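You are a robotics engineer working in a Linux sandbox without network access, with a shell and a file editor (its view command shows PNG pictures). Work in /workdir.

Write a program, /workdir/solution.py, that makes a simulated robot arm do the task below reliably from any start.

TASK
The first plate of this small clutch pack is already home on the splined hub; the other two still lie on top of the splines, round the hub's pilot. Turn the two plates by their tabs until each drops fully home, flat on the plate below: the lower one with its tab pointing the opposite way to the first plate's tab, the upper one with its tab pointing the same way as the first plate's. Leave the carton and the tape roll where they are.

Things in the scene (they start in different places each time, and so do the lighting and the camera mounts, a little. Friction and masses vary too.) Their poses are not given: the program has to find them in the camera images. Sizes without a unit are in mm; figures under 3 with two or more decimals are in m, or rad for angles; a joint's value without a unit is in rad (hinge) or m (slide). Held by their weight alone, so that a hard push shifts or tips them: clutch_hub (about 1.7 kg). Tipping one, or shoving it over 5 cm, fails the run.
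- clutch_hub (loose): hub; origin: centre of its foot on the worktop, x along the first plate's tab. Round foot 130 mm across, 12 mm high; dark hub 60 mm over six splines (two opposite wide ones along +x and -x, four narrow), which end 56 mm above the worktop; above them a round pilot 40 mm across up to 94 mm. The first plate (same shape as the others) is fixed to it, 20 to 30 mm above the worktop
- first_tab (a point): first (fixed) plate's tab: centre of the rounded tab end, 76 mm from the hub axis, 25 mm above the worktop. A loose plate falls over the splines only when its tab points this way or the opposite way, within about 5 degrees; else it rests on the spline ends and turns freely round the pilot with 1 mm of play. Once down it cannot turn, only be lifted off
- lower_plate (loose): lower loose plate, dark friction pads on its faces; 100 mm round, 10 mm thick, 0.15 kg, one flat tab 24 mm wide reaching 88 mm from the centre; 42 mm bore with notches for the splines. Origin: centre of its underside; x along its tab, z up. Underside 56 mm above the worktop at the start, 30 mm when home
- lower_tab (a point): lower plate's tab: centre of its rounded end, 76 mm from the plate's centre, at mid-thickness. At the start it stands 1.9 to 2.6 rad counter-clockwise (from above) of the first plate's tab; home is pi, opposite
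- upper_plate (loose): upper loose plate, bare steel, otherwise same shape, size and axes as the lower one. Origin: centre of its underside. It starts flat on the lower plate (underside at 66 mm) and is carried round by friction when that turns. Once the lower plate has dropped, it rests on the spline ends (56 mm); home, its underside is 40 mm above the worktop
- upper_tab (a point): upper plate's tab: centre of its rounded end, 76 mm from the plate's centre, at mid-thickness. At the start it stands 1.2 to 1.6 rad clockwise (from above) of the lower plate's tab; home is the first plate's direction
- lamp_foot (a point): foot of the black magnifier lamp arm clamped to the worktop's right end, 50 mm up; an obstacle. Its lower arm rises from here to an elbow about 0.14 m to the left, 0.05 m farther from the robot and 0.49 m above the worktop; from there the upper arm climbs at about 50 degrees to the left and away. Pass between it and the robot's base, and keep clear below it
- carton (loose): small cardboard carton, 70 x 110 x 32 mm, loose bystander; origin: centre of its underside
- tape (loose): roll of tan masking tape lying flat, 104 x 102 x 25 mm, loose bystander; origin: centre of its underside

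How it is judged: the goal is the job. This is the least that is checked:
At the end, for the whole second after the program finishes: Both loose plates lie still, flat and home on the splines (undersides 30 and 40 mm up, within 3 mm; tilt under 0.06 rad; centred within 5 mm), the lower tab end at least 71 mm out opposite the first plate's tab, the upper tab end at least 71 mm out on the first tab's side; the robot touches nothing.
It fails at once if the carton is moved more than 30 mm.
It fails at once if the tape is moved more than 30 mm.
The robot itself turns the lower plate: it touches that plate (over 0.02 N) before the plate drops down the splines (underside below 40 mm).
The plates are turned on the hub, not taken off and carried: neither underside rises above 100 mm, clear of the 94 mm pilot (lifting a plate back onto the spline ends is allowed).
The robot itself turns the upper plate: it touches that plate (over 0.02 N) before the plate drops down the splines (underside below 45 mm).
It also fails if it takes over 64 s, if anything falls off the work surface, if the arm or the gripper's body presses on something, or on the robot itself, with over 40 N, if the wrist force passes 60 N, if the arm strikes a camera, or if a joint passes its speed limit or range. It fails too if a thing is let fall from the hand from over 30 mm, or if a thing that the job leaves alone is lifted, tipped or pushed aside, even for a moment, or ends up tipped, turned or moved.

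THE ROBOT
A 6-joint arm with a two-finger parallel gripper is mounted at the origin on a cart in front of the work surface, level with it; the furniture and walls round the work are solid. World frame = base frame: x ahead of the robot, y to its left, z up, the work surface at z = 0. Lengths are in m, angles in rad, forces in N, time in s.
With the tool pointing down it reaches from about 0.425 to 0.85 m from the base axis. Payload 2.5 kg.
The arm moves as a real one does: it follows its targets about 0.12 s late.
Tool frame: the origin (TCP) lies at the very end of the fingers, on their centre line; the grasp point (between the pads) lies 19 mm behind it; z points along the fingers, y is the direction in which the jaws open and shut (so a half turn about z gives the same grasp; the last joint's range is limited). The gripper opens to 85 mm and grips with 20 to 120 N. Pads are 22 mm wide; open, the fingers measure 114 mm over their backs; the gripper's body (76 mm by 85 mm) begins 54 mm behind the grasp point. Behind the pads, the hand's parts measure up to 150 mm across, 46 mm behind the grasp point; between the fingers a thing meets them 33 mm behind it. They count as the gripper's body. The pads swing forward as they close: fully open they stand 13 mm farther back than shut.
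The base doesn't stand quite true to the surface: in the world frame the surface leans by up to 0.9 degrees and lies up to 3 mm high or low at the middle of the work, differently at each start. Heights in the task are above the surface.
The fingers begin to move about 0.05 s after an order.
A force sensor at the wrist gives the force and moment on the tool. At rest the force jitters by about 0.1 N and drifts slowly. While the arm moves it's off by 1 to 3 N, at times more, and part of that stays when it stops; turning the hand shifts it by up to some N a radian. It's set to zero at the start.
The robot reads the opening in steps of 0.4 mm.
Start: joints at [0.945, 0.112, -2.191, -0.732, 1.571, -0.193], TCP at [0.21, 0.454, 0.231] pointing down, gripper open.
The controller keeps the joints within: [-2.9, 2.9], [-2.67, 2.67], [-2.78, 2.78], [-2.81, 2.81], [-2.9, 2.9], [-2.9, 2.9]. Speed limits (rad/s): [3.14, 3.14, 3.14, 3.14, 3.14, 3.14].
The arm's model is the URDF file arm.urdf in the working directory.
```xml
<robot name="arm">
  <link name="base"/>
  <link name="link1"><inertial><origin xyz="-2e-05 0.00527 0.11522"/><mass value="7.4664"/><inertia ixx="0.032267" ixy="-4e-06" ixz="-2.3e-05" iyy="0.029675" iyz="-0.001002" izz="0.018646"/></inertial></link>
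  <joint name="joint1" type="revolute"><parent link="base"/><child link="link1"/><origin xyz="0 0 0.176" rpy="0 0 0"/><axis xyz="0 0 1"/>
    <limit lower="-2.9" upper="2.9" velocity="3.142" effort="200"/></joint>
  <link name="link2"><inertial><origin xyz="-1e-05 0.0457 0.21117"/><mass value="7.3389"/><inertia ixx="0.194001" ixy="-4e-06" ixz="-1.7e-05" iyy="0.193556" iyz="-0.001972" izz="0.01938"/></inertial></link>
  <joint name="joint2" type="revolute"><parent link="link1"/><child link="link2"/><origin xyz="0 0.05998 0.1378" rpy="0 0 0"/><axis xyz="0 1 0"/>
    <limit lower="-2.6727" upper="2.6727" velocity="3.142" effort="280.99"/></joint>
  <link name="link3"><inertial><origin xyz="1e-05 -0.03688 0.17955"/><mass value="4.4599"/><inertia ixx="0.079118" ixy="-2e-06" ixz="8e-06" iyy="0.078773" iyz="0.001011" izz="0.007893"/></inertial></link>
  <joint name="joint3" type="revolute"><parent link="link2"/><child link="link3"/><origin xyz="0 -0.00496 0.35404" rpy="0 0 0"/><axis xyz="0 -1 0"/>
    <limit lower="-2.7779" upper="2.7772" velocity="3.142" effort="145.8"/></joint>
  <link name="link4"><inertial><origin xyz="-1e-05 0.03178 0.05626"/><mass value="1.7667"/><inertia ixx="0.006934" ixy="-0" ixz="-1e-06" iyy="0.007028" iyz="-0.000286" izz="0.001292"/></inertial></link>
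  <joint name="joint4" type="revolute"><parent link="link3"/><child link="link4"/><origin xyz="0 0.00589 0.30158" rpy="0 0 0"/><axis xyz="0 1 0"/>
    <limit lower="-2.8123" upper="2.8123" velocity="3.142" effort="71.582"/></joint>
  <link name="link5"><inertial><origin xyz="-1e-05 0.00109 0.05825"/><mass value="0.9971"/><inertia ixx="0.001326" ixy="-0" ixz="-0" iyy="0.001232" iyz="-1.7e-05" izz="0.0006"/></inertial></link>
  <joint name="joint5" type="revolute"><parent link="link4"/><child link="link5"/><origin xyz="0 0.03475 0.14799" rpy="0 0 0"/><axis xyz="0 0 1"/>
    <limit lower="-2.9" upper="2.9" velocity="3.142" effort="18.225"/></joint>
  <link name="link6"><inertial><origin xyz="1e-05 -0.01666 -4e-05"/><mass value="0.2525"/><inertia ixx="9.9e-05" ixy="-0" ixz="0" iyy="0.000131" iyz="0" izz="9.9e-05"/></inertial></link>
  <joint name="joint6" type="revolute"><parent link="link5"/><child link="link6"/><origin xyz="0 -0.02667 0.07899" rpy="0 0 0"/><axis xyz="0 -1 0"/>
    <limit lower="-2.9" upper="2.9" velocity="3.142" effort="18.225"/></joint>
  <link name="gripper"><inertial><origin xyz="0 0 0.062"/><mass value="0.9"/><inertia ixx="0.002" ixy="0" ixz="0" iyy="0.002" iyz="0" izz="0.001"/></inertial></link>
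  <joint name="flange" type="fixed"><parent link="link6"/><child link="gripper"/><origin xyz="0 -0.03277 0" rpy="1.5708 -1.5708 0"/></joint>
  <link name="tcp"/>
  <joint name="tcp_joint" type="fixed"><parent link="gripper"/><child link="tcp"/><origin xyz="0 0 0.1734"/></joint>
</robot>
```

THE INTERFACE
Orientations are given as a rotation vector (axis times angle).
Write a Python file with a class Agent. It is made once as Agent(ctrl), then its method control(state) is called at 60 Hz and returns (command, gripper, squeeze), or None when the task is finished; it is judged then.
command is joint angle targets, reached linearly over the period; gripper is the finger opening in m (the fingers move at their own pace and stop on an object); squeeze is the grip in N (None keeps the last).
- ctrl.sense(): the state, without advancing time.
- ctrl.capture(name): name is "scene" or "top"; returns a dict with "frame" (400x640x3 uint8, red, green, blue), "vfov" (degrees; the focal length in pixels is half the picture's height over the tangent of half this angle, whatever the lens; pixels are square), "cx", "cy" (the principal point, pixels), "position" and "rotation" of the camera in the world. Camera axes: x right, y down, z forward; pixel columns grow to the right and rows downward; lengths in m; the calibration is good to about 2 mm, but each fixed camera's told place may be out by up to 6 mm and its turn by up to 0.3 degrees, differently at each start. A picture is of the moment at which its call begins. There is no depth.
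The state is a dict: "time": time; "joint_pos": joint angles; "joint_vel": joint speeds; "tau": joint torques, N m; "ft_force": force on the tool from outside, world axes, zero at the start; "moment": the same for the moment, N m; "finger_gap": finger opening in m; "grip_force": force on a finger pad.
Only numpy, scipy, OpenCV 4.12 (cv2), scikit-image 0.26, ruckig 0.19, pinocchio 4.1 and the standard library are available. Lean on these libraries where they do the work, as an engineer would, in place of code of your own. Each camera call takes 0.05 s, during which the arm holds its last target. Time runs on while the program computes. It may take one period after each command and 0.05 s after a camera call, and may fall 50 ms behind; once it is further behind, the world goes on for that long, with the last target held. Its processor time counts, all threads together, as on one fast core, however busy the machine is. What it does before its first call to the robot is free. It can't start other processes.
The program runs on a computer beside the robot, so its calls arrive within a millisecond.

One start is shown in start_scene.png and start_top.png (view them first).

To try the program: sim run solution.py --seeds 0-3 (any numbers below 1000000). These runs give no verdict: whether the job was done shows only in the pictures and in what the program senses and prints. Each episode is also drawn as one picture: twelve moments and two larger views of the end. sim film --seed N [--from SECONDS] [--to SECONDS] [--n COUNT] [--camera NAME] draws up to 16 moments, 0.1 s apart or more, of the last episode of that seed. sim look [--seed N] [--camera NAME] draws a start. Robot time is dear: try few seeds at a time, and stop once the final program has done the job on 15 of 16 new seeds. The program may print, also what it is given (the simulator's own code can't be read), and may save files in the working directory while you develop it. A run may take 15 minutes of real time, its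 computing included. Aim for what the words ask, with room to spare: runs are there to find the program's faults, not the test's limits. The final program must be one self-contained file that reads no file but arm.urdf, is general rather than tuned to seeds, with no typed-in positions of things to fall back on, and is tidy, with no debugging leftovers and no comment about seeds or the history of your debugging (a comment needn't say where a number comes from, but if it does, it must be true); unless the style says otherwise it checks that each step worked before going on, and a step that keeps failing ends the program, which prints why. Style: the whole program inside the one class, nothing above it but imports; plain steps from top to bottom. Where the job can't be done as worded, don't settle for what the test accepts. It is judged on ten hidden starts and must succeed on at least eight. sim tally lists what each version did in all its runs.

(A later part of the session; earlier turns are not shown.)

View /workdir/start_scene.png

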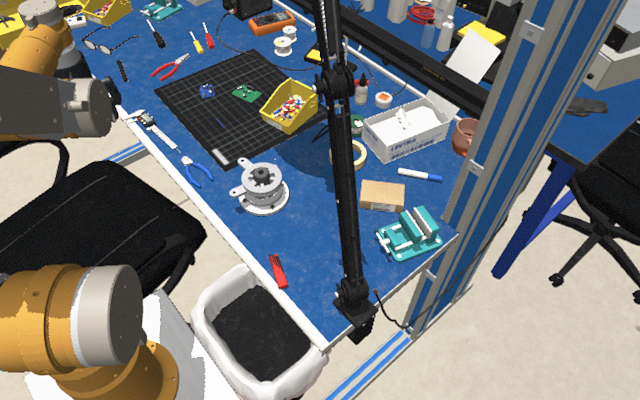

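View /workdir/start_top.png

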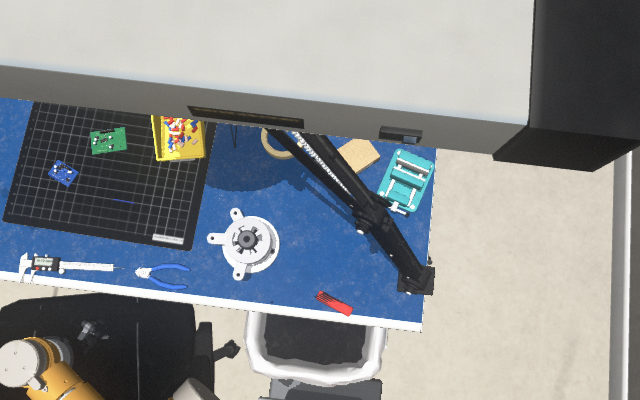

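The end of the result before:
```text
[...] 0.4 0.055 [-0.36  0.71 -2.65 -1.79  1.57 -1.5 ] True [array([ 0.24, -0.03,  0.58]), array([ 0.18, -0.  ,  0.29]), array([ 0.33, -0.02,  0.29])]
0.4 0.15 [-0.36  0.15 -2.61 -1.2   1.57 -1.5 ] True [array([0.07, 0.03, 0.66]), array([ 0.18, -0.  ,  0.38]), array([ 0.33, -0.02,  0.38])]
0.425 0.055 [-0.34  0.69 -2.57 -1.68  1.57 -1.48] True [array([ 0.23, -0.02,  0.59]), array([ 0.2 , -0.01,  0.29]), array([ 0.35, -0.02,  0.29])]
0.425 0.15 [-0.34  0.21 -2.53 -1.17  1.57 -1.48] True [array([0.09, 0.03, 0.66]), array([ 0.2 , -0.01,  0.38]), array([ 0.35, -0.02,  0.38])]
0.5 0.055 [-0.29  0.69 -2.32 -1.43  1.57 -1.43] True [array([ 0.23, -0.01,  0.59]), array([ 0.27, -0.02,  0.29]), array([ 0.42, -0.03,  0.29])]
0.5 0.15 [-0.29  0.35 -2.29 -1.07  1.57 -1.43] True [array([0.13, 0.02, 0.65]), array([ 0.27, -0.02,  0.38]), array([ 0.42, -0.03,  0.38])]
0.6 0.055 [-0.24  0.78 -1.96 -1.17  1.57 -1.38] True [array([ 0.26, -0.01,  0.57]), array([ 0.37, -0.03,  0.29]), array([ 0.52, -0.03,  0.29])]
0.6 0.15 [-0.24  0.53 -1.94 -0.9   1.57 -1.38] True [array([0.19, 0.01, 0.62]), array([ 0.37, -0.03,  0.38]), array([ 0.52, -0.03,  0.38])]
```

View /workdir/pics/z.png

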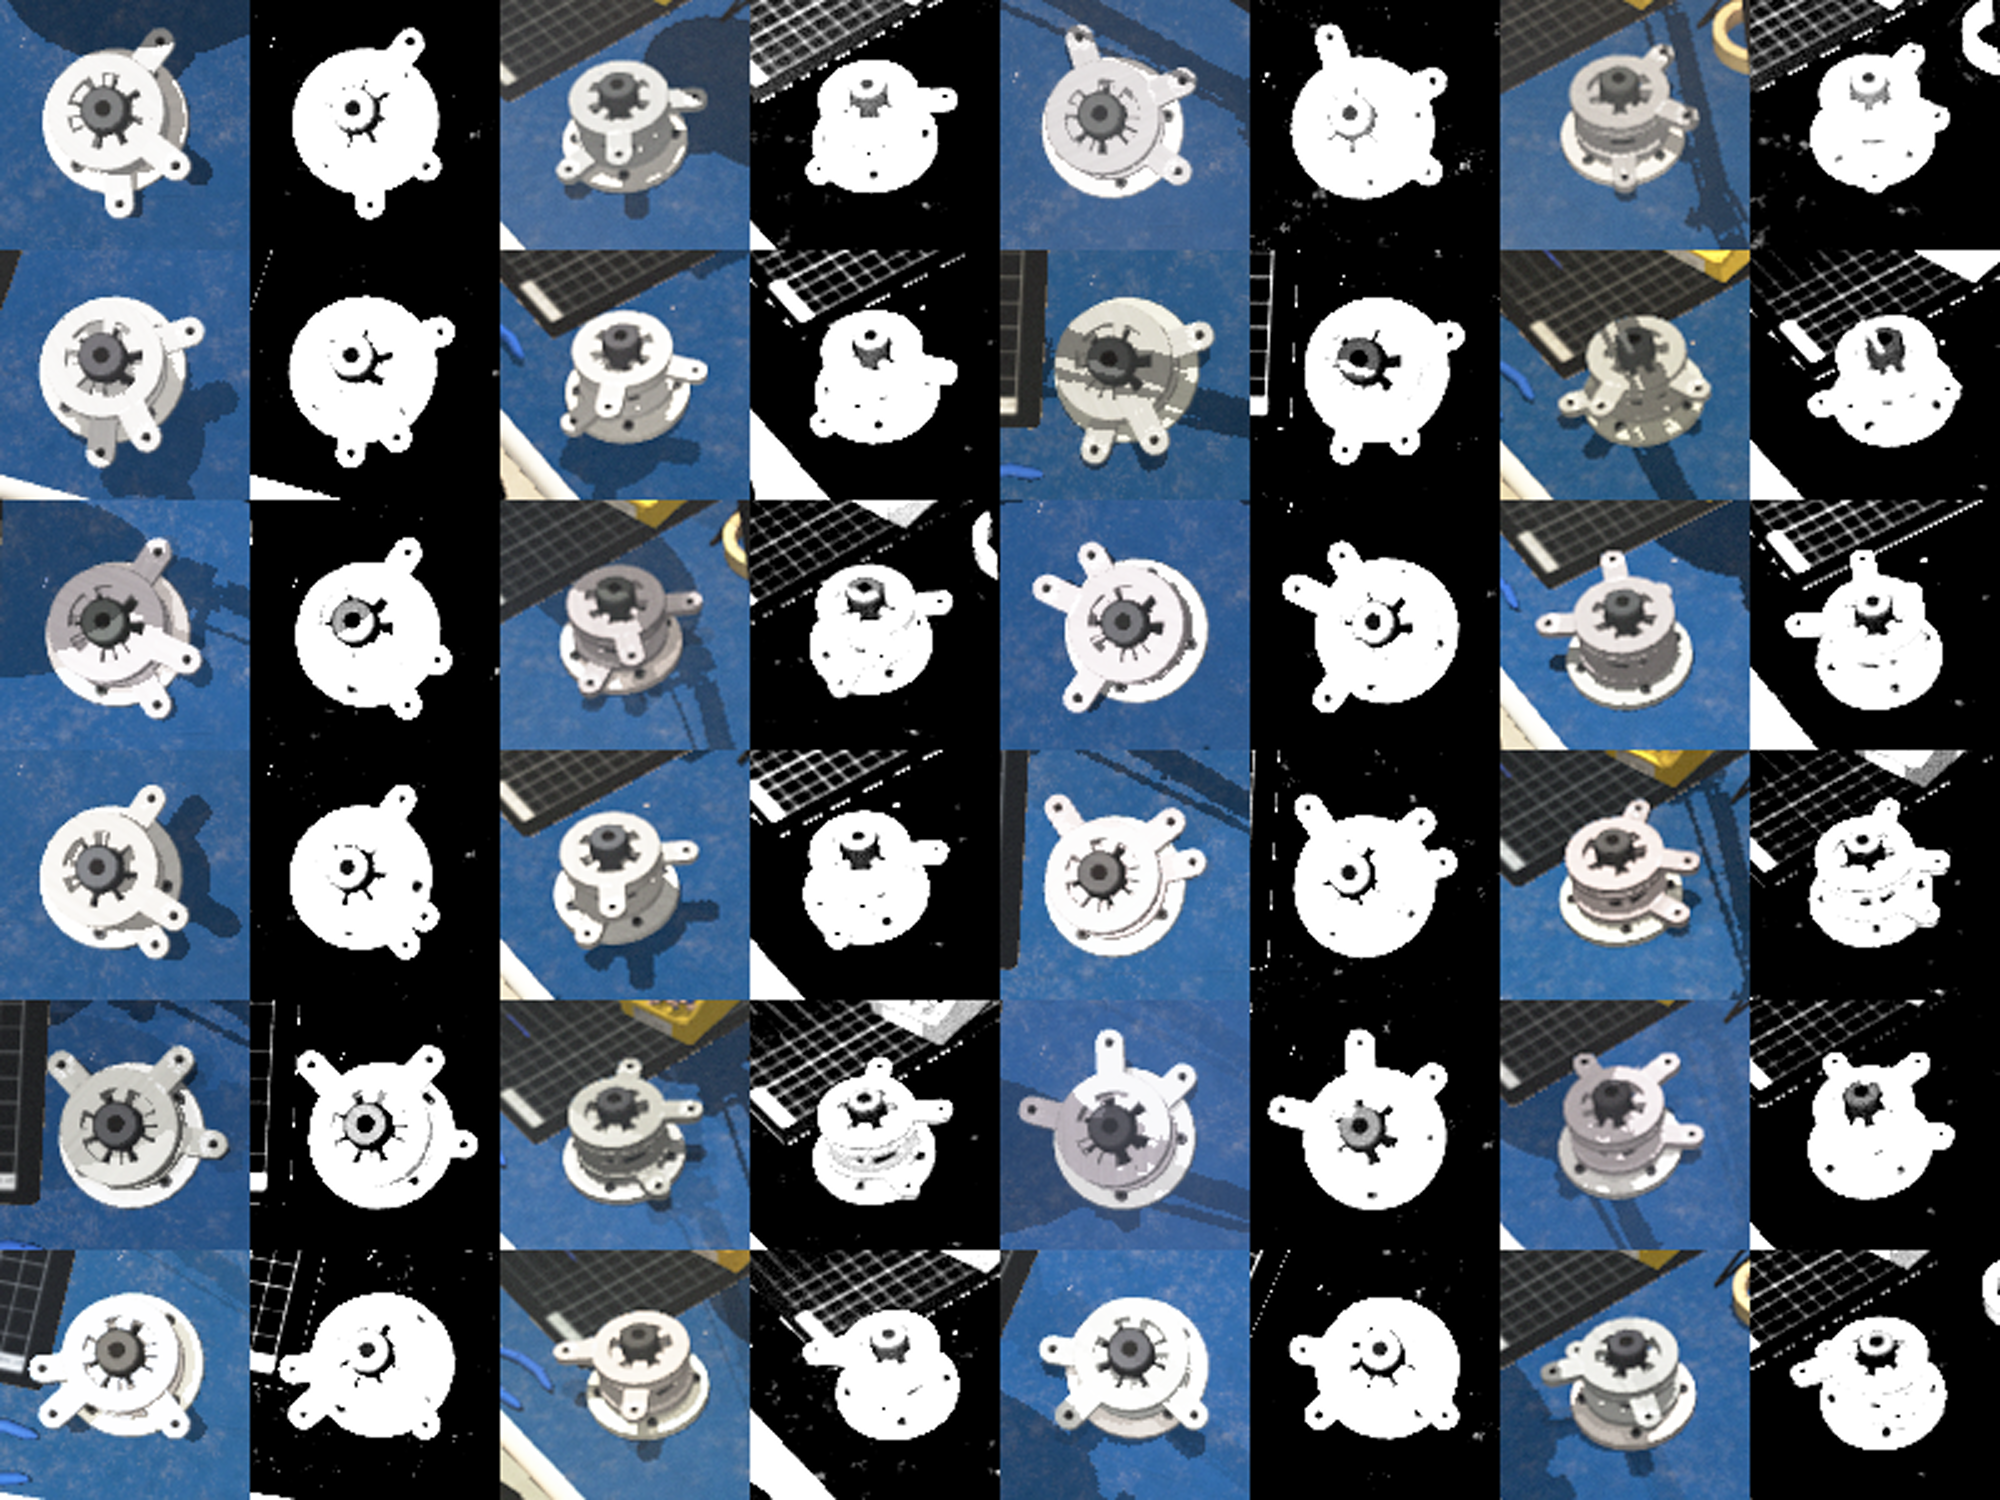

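```bash
cd /workdir; cat > solution.py <<'E'
import cv2
import numpy as np
import pinocchio as pin
from ruckig import InputParameter, Ruckig, Trajectory
from scipy.optimize import least_squares
from scipy.spatial.transform import Rotation


class Agent:
    """Seats two clutch plates by pushing their tabs round the hub with the shut fingers.

    The cameras give the tabs' angles and the hub's rough place; touching the pilot gives its
    exact place. A tool pose is (x, y, z, yaw): fingers down, yaw the heading of the jaws' travel.
    """

    DT = 1 / 60

    # The clutch pack (m). Heights are above the worktop; a plate's height is its underside's.
    FOOT_RADIUS, FOOT_TOP = 0.065, 0.012
    PILOT_RADIUS, PILOT_TOP = 0.020, 0.094
    PLATE_RADIUS, THICKNESS = 0.050, 0.010
    TAB_REACH, TAB_HALF_WIDTH = 0.076, 0.012
    SPLINE_TOP = 0.056
    FIRST, LOWER, UPPER = 0, 1, 2
    NAMES = ("first", "lower", "upper")
    START_HEIGHTS = (0.020, 0.056, 0.066)
    HOME_HEIGHTS = (0.020, 0.030, 0.040)
    HOME_TURNS = (0.0, np.pi, 0.0)

    # The hand and how it is used.
    PAD_HALF_WIDTH = 0.011
    OPEN, SQUEEZE = 0.085, 20.0
    PUSH_RADIUS = 0.070
    CLEAR_HEIGHT = 0.115
    TOUCH_FORCE, PUSH_FORCE = 1.5, 4.0
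    TRIES = 3

    class Failure(Exception):
        """A step that did not work; ends the program."""

    def __init__(self, ctrl):
        self.ctrl = ctrl
        self.model = pin.buildModelFromUrdf("arm.urdf")
        self.data = self.model.createData()
        self.tcp = self.model.getFrameId("tcp")
        self.state = ctrl.sense()
        self.joints = np.array(self.state["joint_pos"])
        self.pose = self.measured_pose()
        self.opening = self.OPEN
        self.steps = self.job()

    def control(self, state):
        self.state = state
        try:
            next(self.steps)
        except StopIteration:
            return None
        except self.Failure as failure:
            print(f"Stopped: {failure}")
            return None
        return self.joints, self.opening, self.SQUEEZE

    # ---------------------------------------------------------------- the job

    def job(self):
        self.find_pack()
        yield from self.go_to_hub()
        yield from self.feel_pilot()
        yield from self.seat(self.LOWER)
        yield from self.seat(self.UPPER)
        print("Done: both plates are home.")

    # ---------------------------------------------------------------- seeing

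    def find_pack(self):
        """Finds the hub and the three tabs' angles before anything has moved."""
        shots = [self.ctrl.capture(name) for name in ("top", "scene")]
        rough = self.spot_hub(shots[0])
        views = [self.crop(shot, rough) for shot in shots]
        self.heights = np.array(self.START_HEIGHTS)

        # Each camera has its own calibration error, so each gets its own hub centre.
        centres = [self.fit_centre(view, rough) for view in views]

        # Best set of three angles among those that the starting arrangement allows.
        grid = np.arange(0, 2 * np.pi, 0.07)
        gain = [self.tab_gains(views, centres, plate, grid) for plate in range(3)]
        first, lower, upper = np.meshgrid(grid, grid, grid, indexing="ij", sparse=True)
        allowed = (abs(self.wrap(lower - first - 2.25)) < 0.5) & (abs(self.wrap(lower - upper - 1.4)) < 0.35)
        total = np.where(allowed, gain[0][:, None, None] + gain[1][:, None] + gain[2], -np.inf)
        angles = grid[list(np.unravel_index(total.argmax(), total.shape))]

        def misfit(p):
            return self.misfit(views, p[:4].reshape(2, 2), p[4:], self.heights)

        fit = least_squares(misfit, np.r_[np.ravel(centres), angles], x_scale=[0.07] * 4 + [1] * 3, max_nfev=15)
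        self.centres, self.angles = fit.x[:4].reshape(2, 2), fit.x[4:]
        self.hub = np.r_[self.centres.mean(axis=0), 0.0]
        self.views = views

    def spot_hub(self, shot):
        """Rough hub centre: a plate-sized ring of steel, dark within and free of steel outside."""
        cell = 0.002
        x, y = np.meshgrid(np.arange(0.2, 0.9, cell), np.arange(-0.6, 0.6, cell), indexing="ij")
        top = np.full_like(x, self.START_HEIGHTS[self.UPPER] + self.THICKNESS)
        pixels = self.project(shot, np.dstack([x, y, top])).astype(np.float32)
        steel = cv2.remap(self.steel(shot["frame"]), pixels, None, cv2.INTER_LINEAR)
        light = cv2.remap(shot["frame"][..., 0].astype(np.float32), pixels, None, cv2.INTER_LINEAR)
        radius = np.hypot(*np.mgrid[-45:46, -45:46]) * cell

        def ring_mean(image, inner, outer):
            ring = (radius >= inner) & (radius < outer)
            return cv2.filter2D(image, -1, ring / ring.sum())

        score = ring_mean(steel, 0.032, 0.048) - ring_mean(steel, 0.075, 0.090)
        score *= np.clip(1 - ring_mean(light, 0, self.PILOT_RADIUS) / (ring_mean(light, 0.032, 0.048) + 1), 0, 1)
        best = np.unravel_index(score.argmax(), score.shape)
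        self.score=score
        if score[best] < 0.2:
            raise self.Failure("the top camera does not show the clutch pack")
        return np.array([x[best], y[best]])

    def fit_centre(self, view, rough):
        """Hub centre in one view, from the outline of the round parts alone."""
        def misfit(centre):
            return self.cover(self.round_parts(view, centre, self.heights)) - view["steel"]

        return least_squares(misfit, rough, x_scale=0.01, max_nfev=20).x

    def tab_gains(self, views, centres, plate, angles):
        """For each angle, how well a tab of this plate would explain the steel outside the round parts."""
        gains = np.zeros(len(angles))
        for view, centre in zip(views, centres):
            weight = (1 - self.cover(self.round_parts(view, centre, self.heights))) * (2 * view["steel"] - 1)
            gains += [self.cover(self.tab(view, centre, a, self.heights[plate])) @ weight for a in angles]
        return gains

    def misfit(self, views, centres, angles, heights):
        """Pixel differences between the modelled pack and the pictures: outline and tab holes."""
        differences = []
        for view, centre in zip(views, centres):
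            outline = self.round_parts(view, centre, heights)
            holes = 0.0
            for angle, height in zip(angles, heights):
                tab = self.tab(view, centre, angle, height)
                outline = np.minimum(outline, tab)
                face = self.on_plane(view, centre, height + self.THICKNESS)
                hidden = self.cover(np.minimum(tab, abs(face) - self.PLATE_RADIUS))
                hole = abs(face - self.TAB_REACH * np.exp(1j * angle))
                holes = holes * (1 - hidden) + np.exp(-(hole / 0.0035) ** 2)
            differences += [self.cover(outline) - view["steel"], 2 * (0.7 * holes - view["spots"])]
        return np.concatenate(differences)

    def round_parts(self, view, centre, heights):
        """Each pixel's signed distance to the outline of the foot, the pilot and the plates' discs."""
        cylinders = [(self.FOOT_RADIUS, 0.0, self.FOOT_TOP), (self.PILOT_RADIUS, 0.0, self.PILOT_TOP)]
        cylinders += [(self.PLATE_RADIUS, height, height + self.THICKNESS) for height in heights]
        base = self.on_plane(view, centre, 0.0)
        nearest = -(base / view["slope"]).real
        return np.min([abs(base + view["slope"] * np.clip(nearest, low, high)) - radius
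                       for radius, low, high in cylinders], axis=0)

    def tab(self, view, centre, angle, height):
        """Each pixel's signed distance to the outline of one tab."""
        faces = [self.on_plane(view, centre, z) * np.exp(-1j * angle) for z in (height, height + self.THICKNESS)]
        return np.min([abs(face - np.clip(face.real, 0, self.TAB_REACH)) for face in faces], axis=0) - self.TAB_HALF_WIDTH

    def crop(self, shot, centre):
        """The pixels round the pack: their rays (x + iy), their steel mask and their small dark spots."""
        frame = shot["frame"]
        rows, columns = np.indices(frame.shape[:2])
        u, v = self.project(shot, np.r_[centre, 0.045])
        rim = self.project(shot, np.r_[centre, 0.045] + 0.115 * self.camera_axes(shot)[:, 0])
        inside = np.hypot(columns - u, rows - v) < rim[0] - u
        rays = np.c_[columns[inside] - shot["cx"], rows[inside] - shot["cy"], np.full(inside.sum(), self.focal(shot))]
        rays = rays @ self.camera_axes(shot).T
        slope = (rays[:, 0] + 1j * rays[:, 1]) / rays[:, 2]
        x, y, z = shot["position"]
        red = frame[..., 0].astype(np.float32)
        filled = cv2.morphologyEx(red, cv2.MORPH_CLOSE, cv2.getStructuringElement(cv2.MORPH_ELLIPSE, (5, 5)))
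        spots = (filled - red) / (filled + 1) * (filled > 90)
        return {"ground": x + 1j * y - slope * z, "slope": slope,
                "steel": self.steel(frame)[inside], "spots": spots[inside], "inside":inside}

    @staticmethod
    def steel(frame):
        """1 for grey or white, 0 for the blue worktop and the black mat."""
        red, _, blue = cv2.split(frame.astype(np.float32))
        return np.clip((red - 0.5 * abs(blue - red) - 55) / 50, 0, 1)

    @staticmethod
    def on_plane(view, centre, height):
        """Where each pixel's ray meets a level plane, as x + iy from the hub's axis."""
        return view["ground"] + view["slope"] * height - complex(*centre)

    @staticmethod
    def cover(distance):
        """How much of a pixel a shape covers, from the signed distance to its outline."""
        return 0.5 - 0.5 * np.tanh((distance - 0.0005) / 0.0015)

    def project(self, shot, points):
        local = (points - shot["position"]) @ self.camera_axes(shot)
        return local[..., :2] / local[..., 2:] * self.focal(shot) + [shot["cx"], shot["cy"]]

    @staticmethod
    def camera_axes(shot):
        return Rotation.from_rotvec(shot["rotation"]).as_matrix()

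    @staticmethod
    def focal(shot):
        return shot["frame"].shape[0] / 2 / np.tan(np.radians(shot["vfov"]) / 2)

    @staticmethod
    def wrap(angle):
        return (angle + np.pi) % (2 * np.pi) - np.pi

    def measured_pose(self):
        pin.framesForwardKinematics(self.model, self.data, np.asarray(self.state["joint_pos"]))
        frame = self.data.oMf[self.tcp]
        return np.r_[frame.translation, np.arctan2(frame.rotation[1, 1], frame.rotation[0, 1])]
E
cat > dev/v2.py <<'E'
import pickle,glob,cv2,numpy as np,time,sys
sys.path.insert(0,'.')
from solution import Agent
class C:
    def __init__(s,d): s.d=d
    def sense(s): return s.d['state']
    def capture(s,n): return s.d[n]
def draw(a,d,centres,angles,heights):
    row=[]
    for k,n in enumerate(('top','scene')):
        c=d[n];u,v=a.project(c,np.r_[centres[k],.045]).astype(int);S=5
        im=cv2.resize(c['frame'][v-50:v+50,u-50:u+50],None,fx=S,fy=S,interpolation=cv2.INTER_CUBIC)
        def pl(z,h,col):
            p=a.project(c,np.c_[z.real+centres[k][0],z.imag+centres[k][1],np.full(len(z),h)])
            cv2.polylines(im,[np.round((p-[u-50,v-50]+.5)*S-.5).astype(np.int32)],True,col,1)
        t=np.exp(1j*np.linspace(0,6.283,40))
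        pl(t*.065,.012,(255,255,0));pl(t*.05,heights[2]+.01,(255,0,255));pl(t*.02,.094,(255,255,0))
        for an,h,col in zip(angles,heights,[(255,0,0),(0,255,0),(255,0,255)]):
            pl(t*.012+.076*np.exp(1j*an),h+.01,col);pl(t*.003+.076*np.exp(1j*an),h+.01,col)
        row.append(im)
    return np.hstack(row)
if __name__=='__main__':
  D=[pickle.load(open(f,'rb')) for f in sorted(glob.glob('data/g*.pkl'))]
  rows=[]
  for d in D:
    a=Agent(C(d));t=time.process_time();a.find_pack();t=time.process_time()-t
    s=a.score.copy();i=np.unravel_index(s.argmax(),s.shape);m=s.max();s[i[0]-25:i[0]+25,i[1]-25:i[1]+25]=0
    print(round(t,2),m.round(2),s.max().round(2),a.centres[0].round(4),((a.centres[1]-a.centres[0])*1e3).round(1),a.angles.round(3),a.wrap(a.angles[1]-a.angles[[0,2]]).round(2))
    rows.append(draw(a,d,a.centres,a.angles,a.heights))
  cv2.imwrite('pics/z.png',np.vstack([np.hstack(rows[2*i:2*i+2]) for i in range(3)])[...,::-1])
  cv2.imwrite('pics/z2.png',np.vstack([np.hstack(rows[2*i:2*i+2]) for i in range(3,6)])[...,::-1])
E
OMP_NUM_THREADS=1 OPENBLAS_NUM_THREADS=1 python dev/v2.py
```

View /workdir/pics/z.png

View /workdir/pics/z2.png

```text
1.0 0.53 0.25 [0.5107 0.2223] [-2.9  5.7] [3.241 5.648 4.064] [2.41 1.58]
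0.66 0.46 0.15 [0.5325 0.2192] [5.8 6.6] [4.081 0.277 5.107] [2.48 1.45]
0.75 0.55 0.21 [0.4569 0.2384] [-0.3 -3. ] [3.323 5.312 3.918] [1.99 1.39]
0.65 0.57 0.21 [0.4924 0.2831] [ 7.2 -5.2] [2.808 5.007 3.63 ] [2.2  1.38]
0.69 0.53 0.23 [0.5258 0.2422] [1.5 3.4] [3.647 5.674 4.271] [2.03 1.4 ]
0.7 0.56 0.26 [0.4615 0.2139] [-1.5  1.7] [0.517 2.547 1.148] [2.03 1.4 ]
0.72 0.53 0.22 [0.4811 0.2259] [-7.3  4.8] [3.723 5.65  4.124] [1.93 1.53]
0.68 0.51 0.2 [0.5195 0.2637] [1.3 2.1] [4.933 0.58  5.357] [1.93 1.51]
0.7 0.58 0.23 [0.5069 0.2727] [-2.9  2.6] [4.555 0.752 5.531] [2.48 1.5 ]
0.87 0.56 0.18 [0.4994 0.2264] [4.2 9. ] [5.493 1.345 0.083] [2.13 1.26]
0.81 0.5 0.19 [0.4811 0.2775] [6.5 1.3] [1.813 3.975 2.474] [2.16 1.5 ]
0.75 0.54 0.2 [0.5329 0.2252] [-8.6  5.3] [1.744 4.288 2.704] [2.54 1.58]
```

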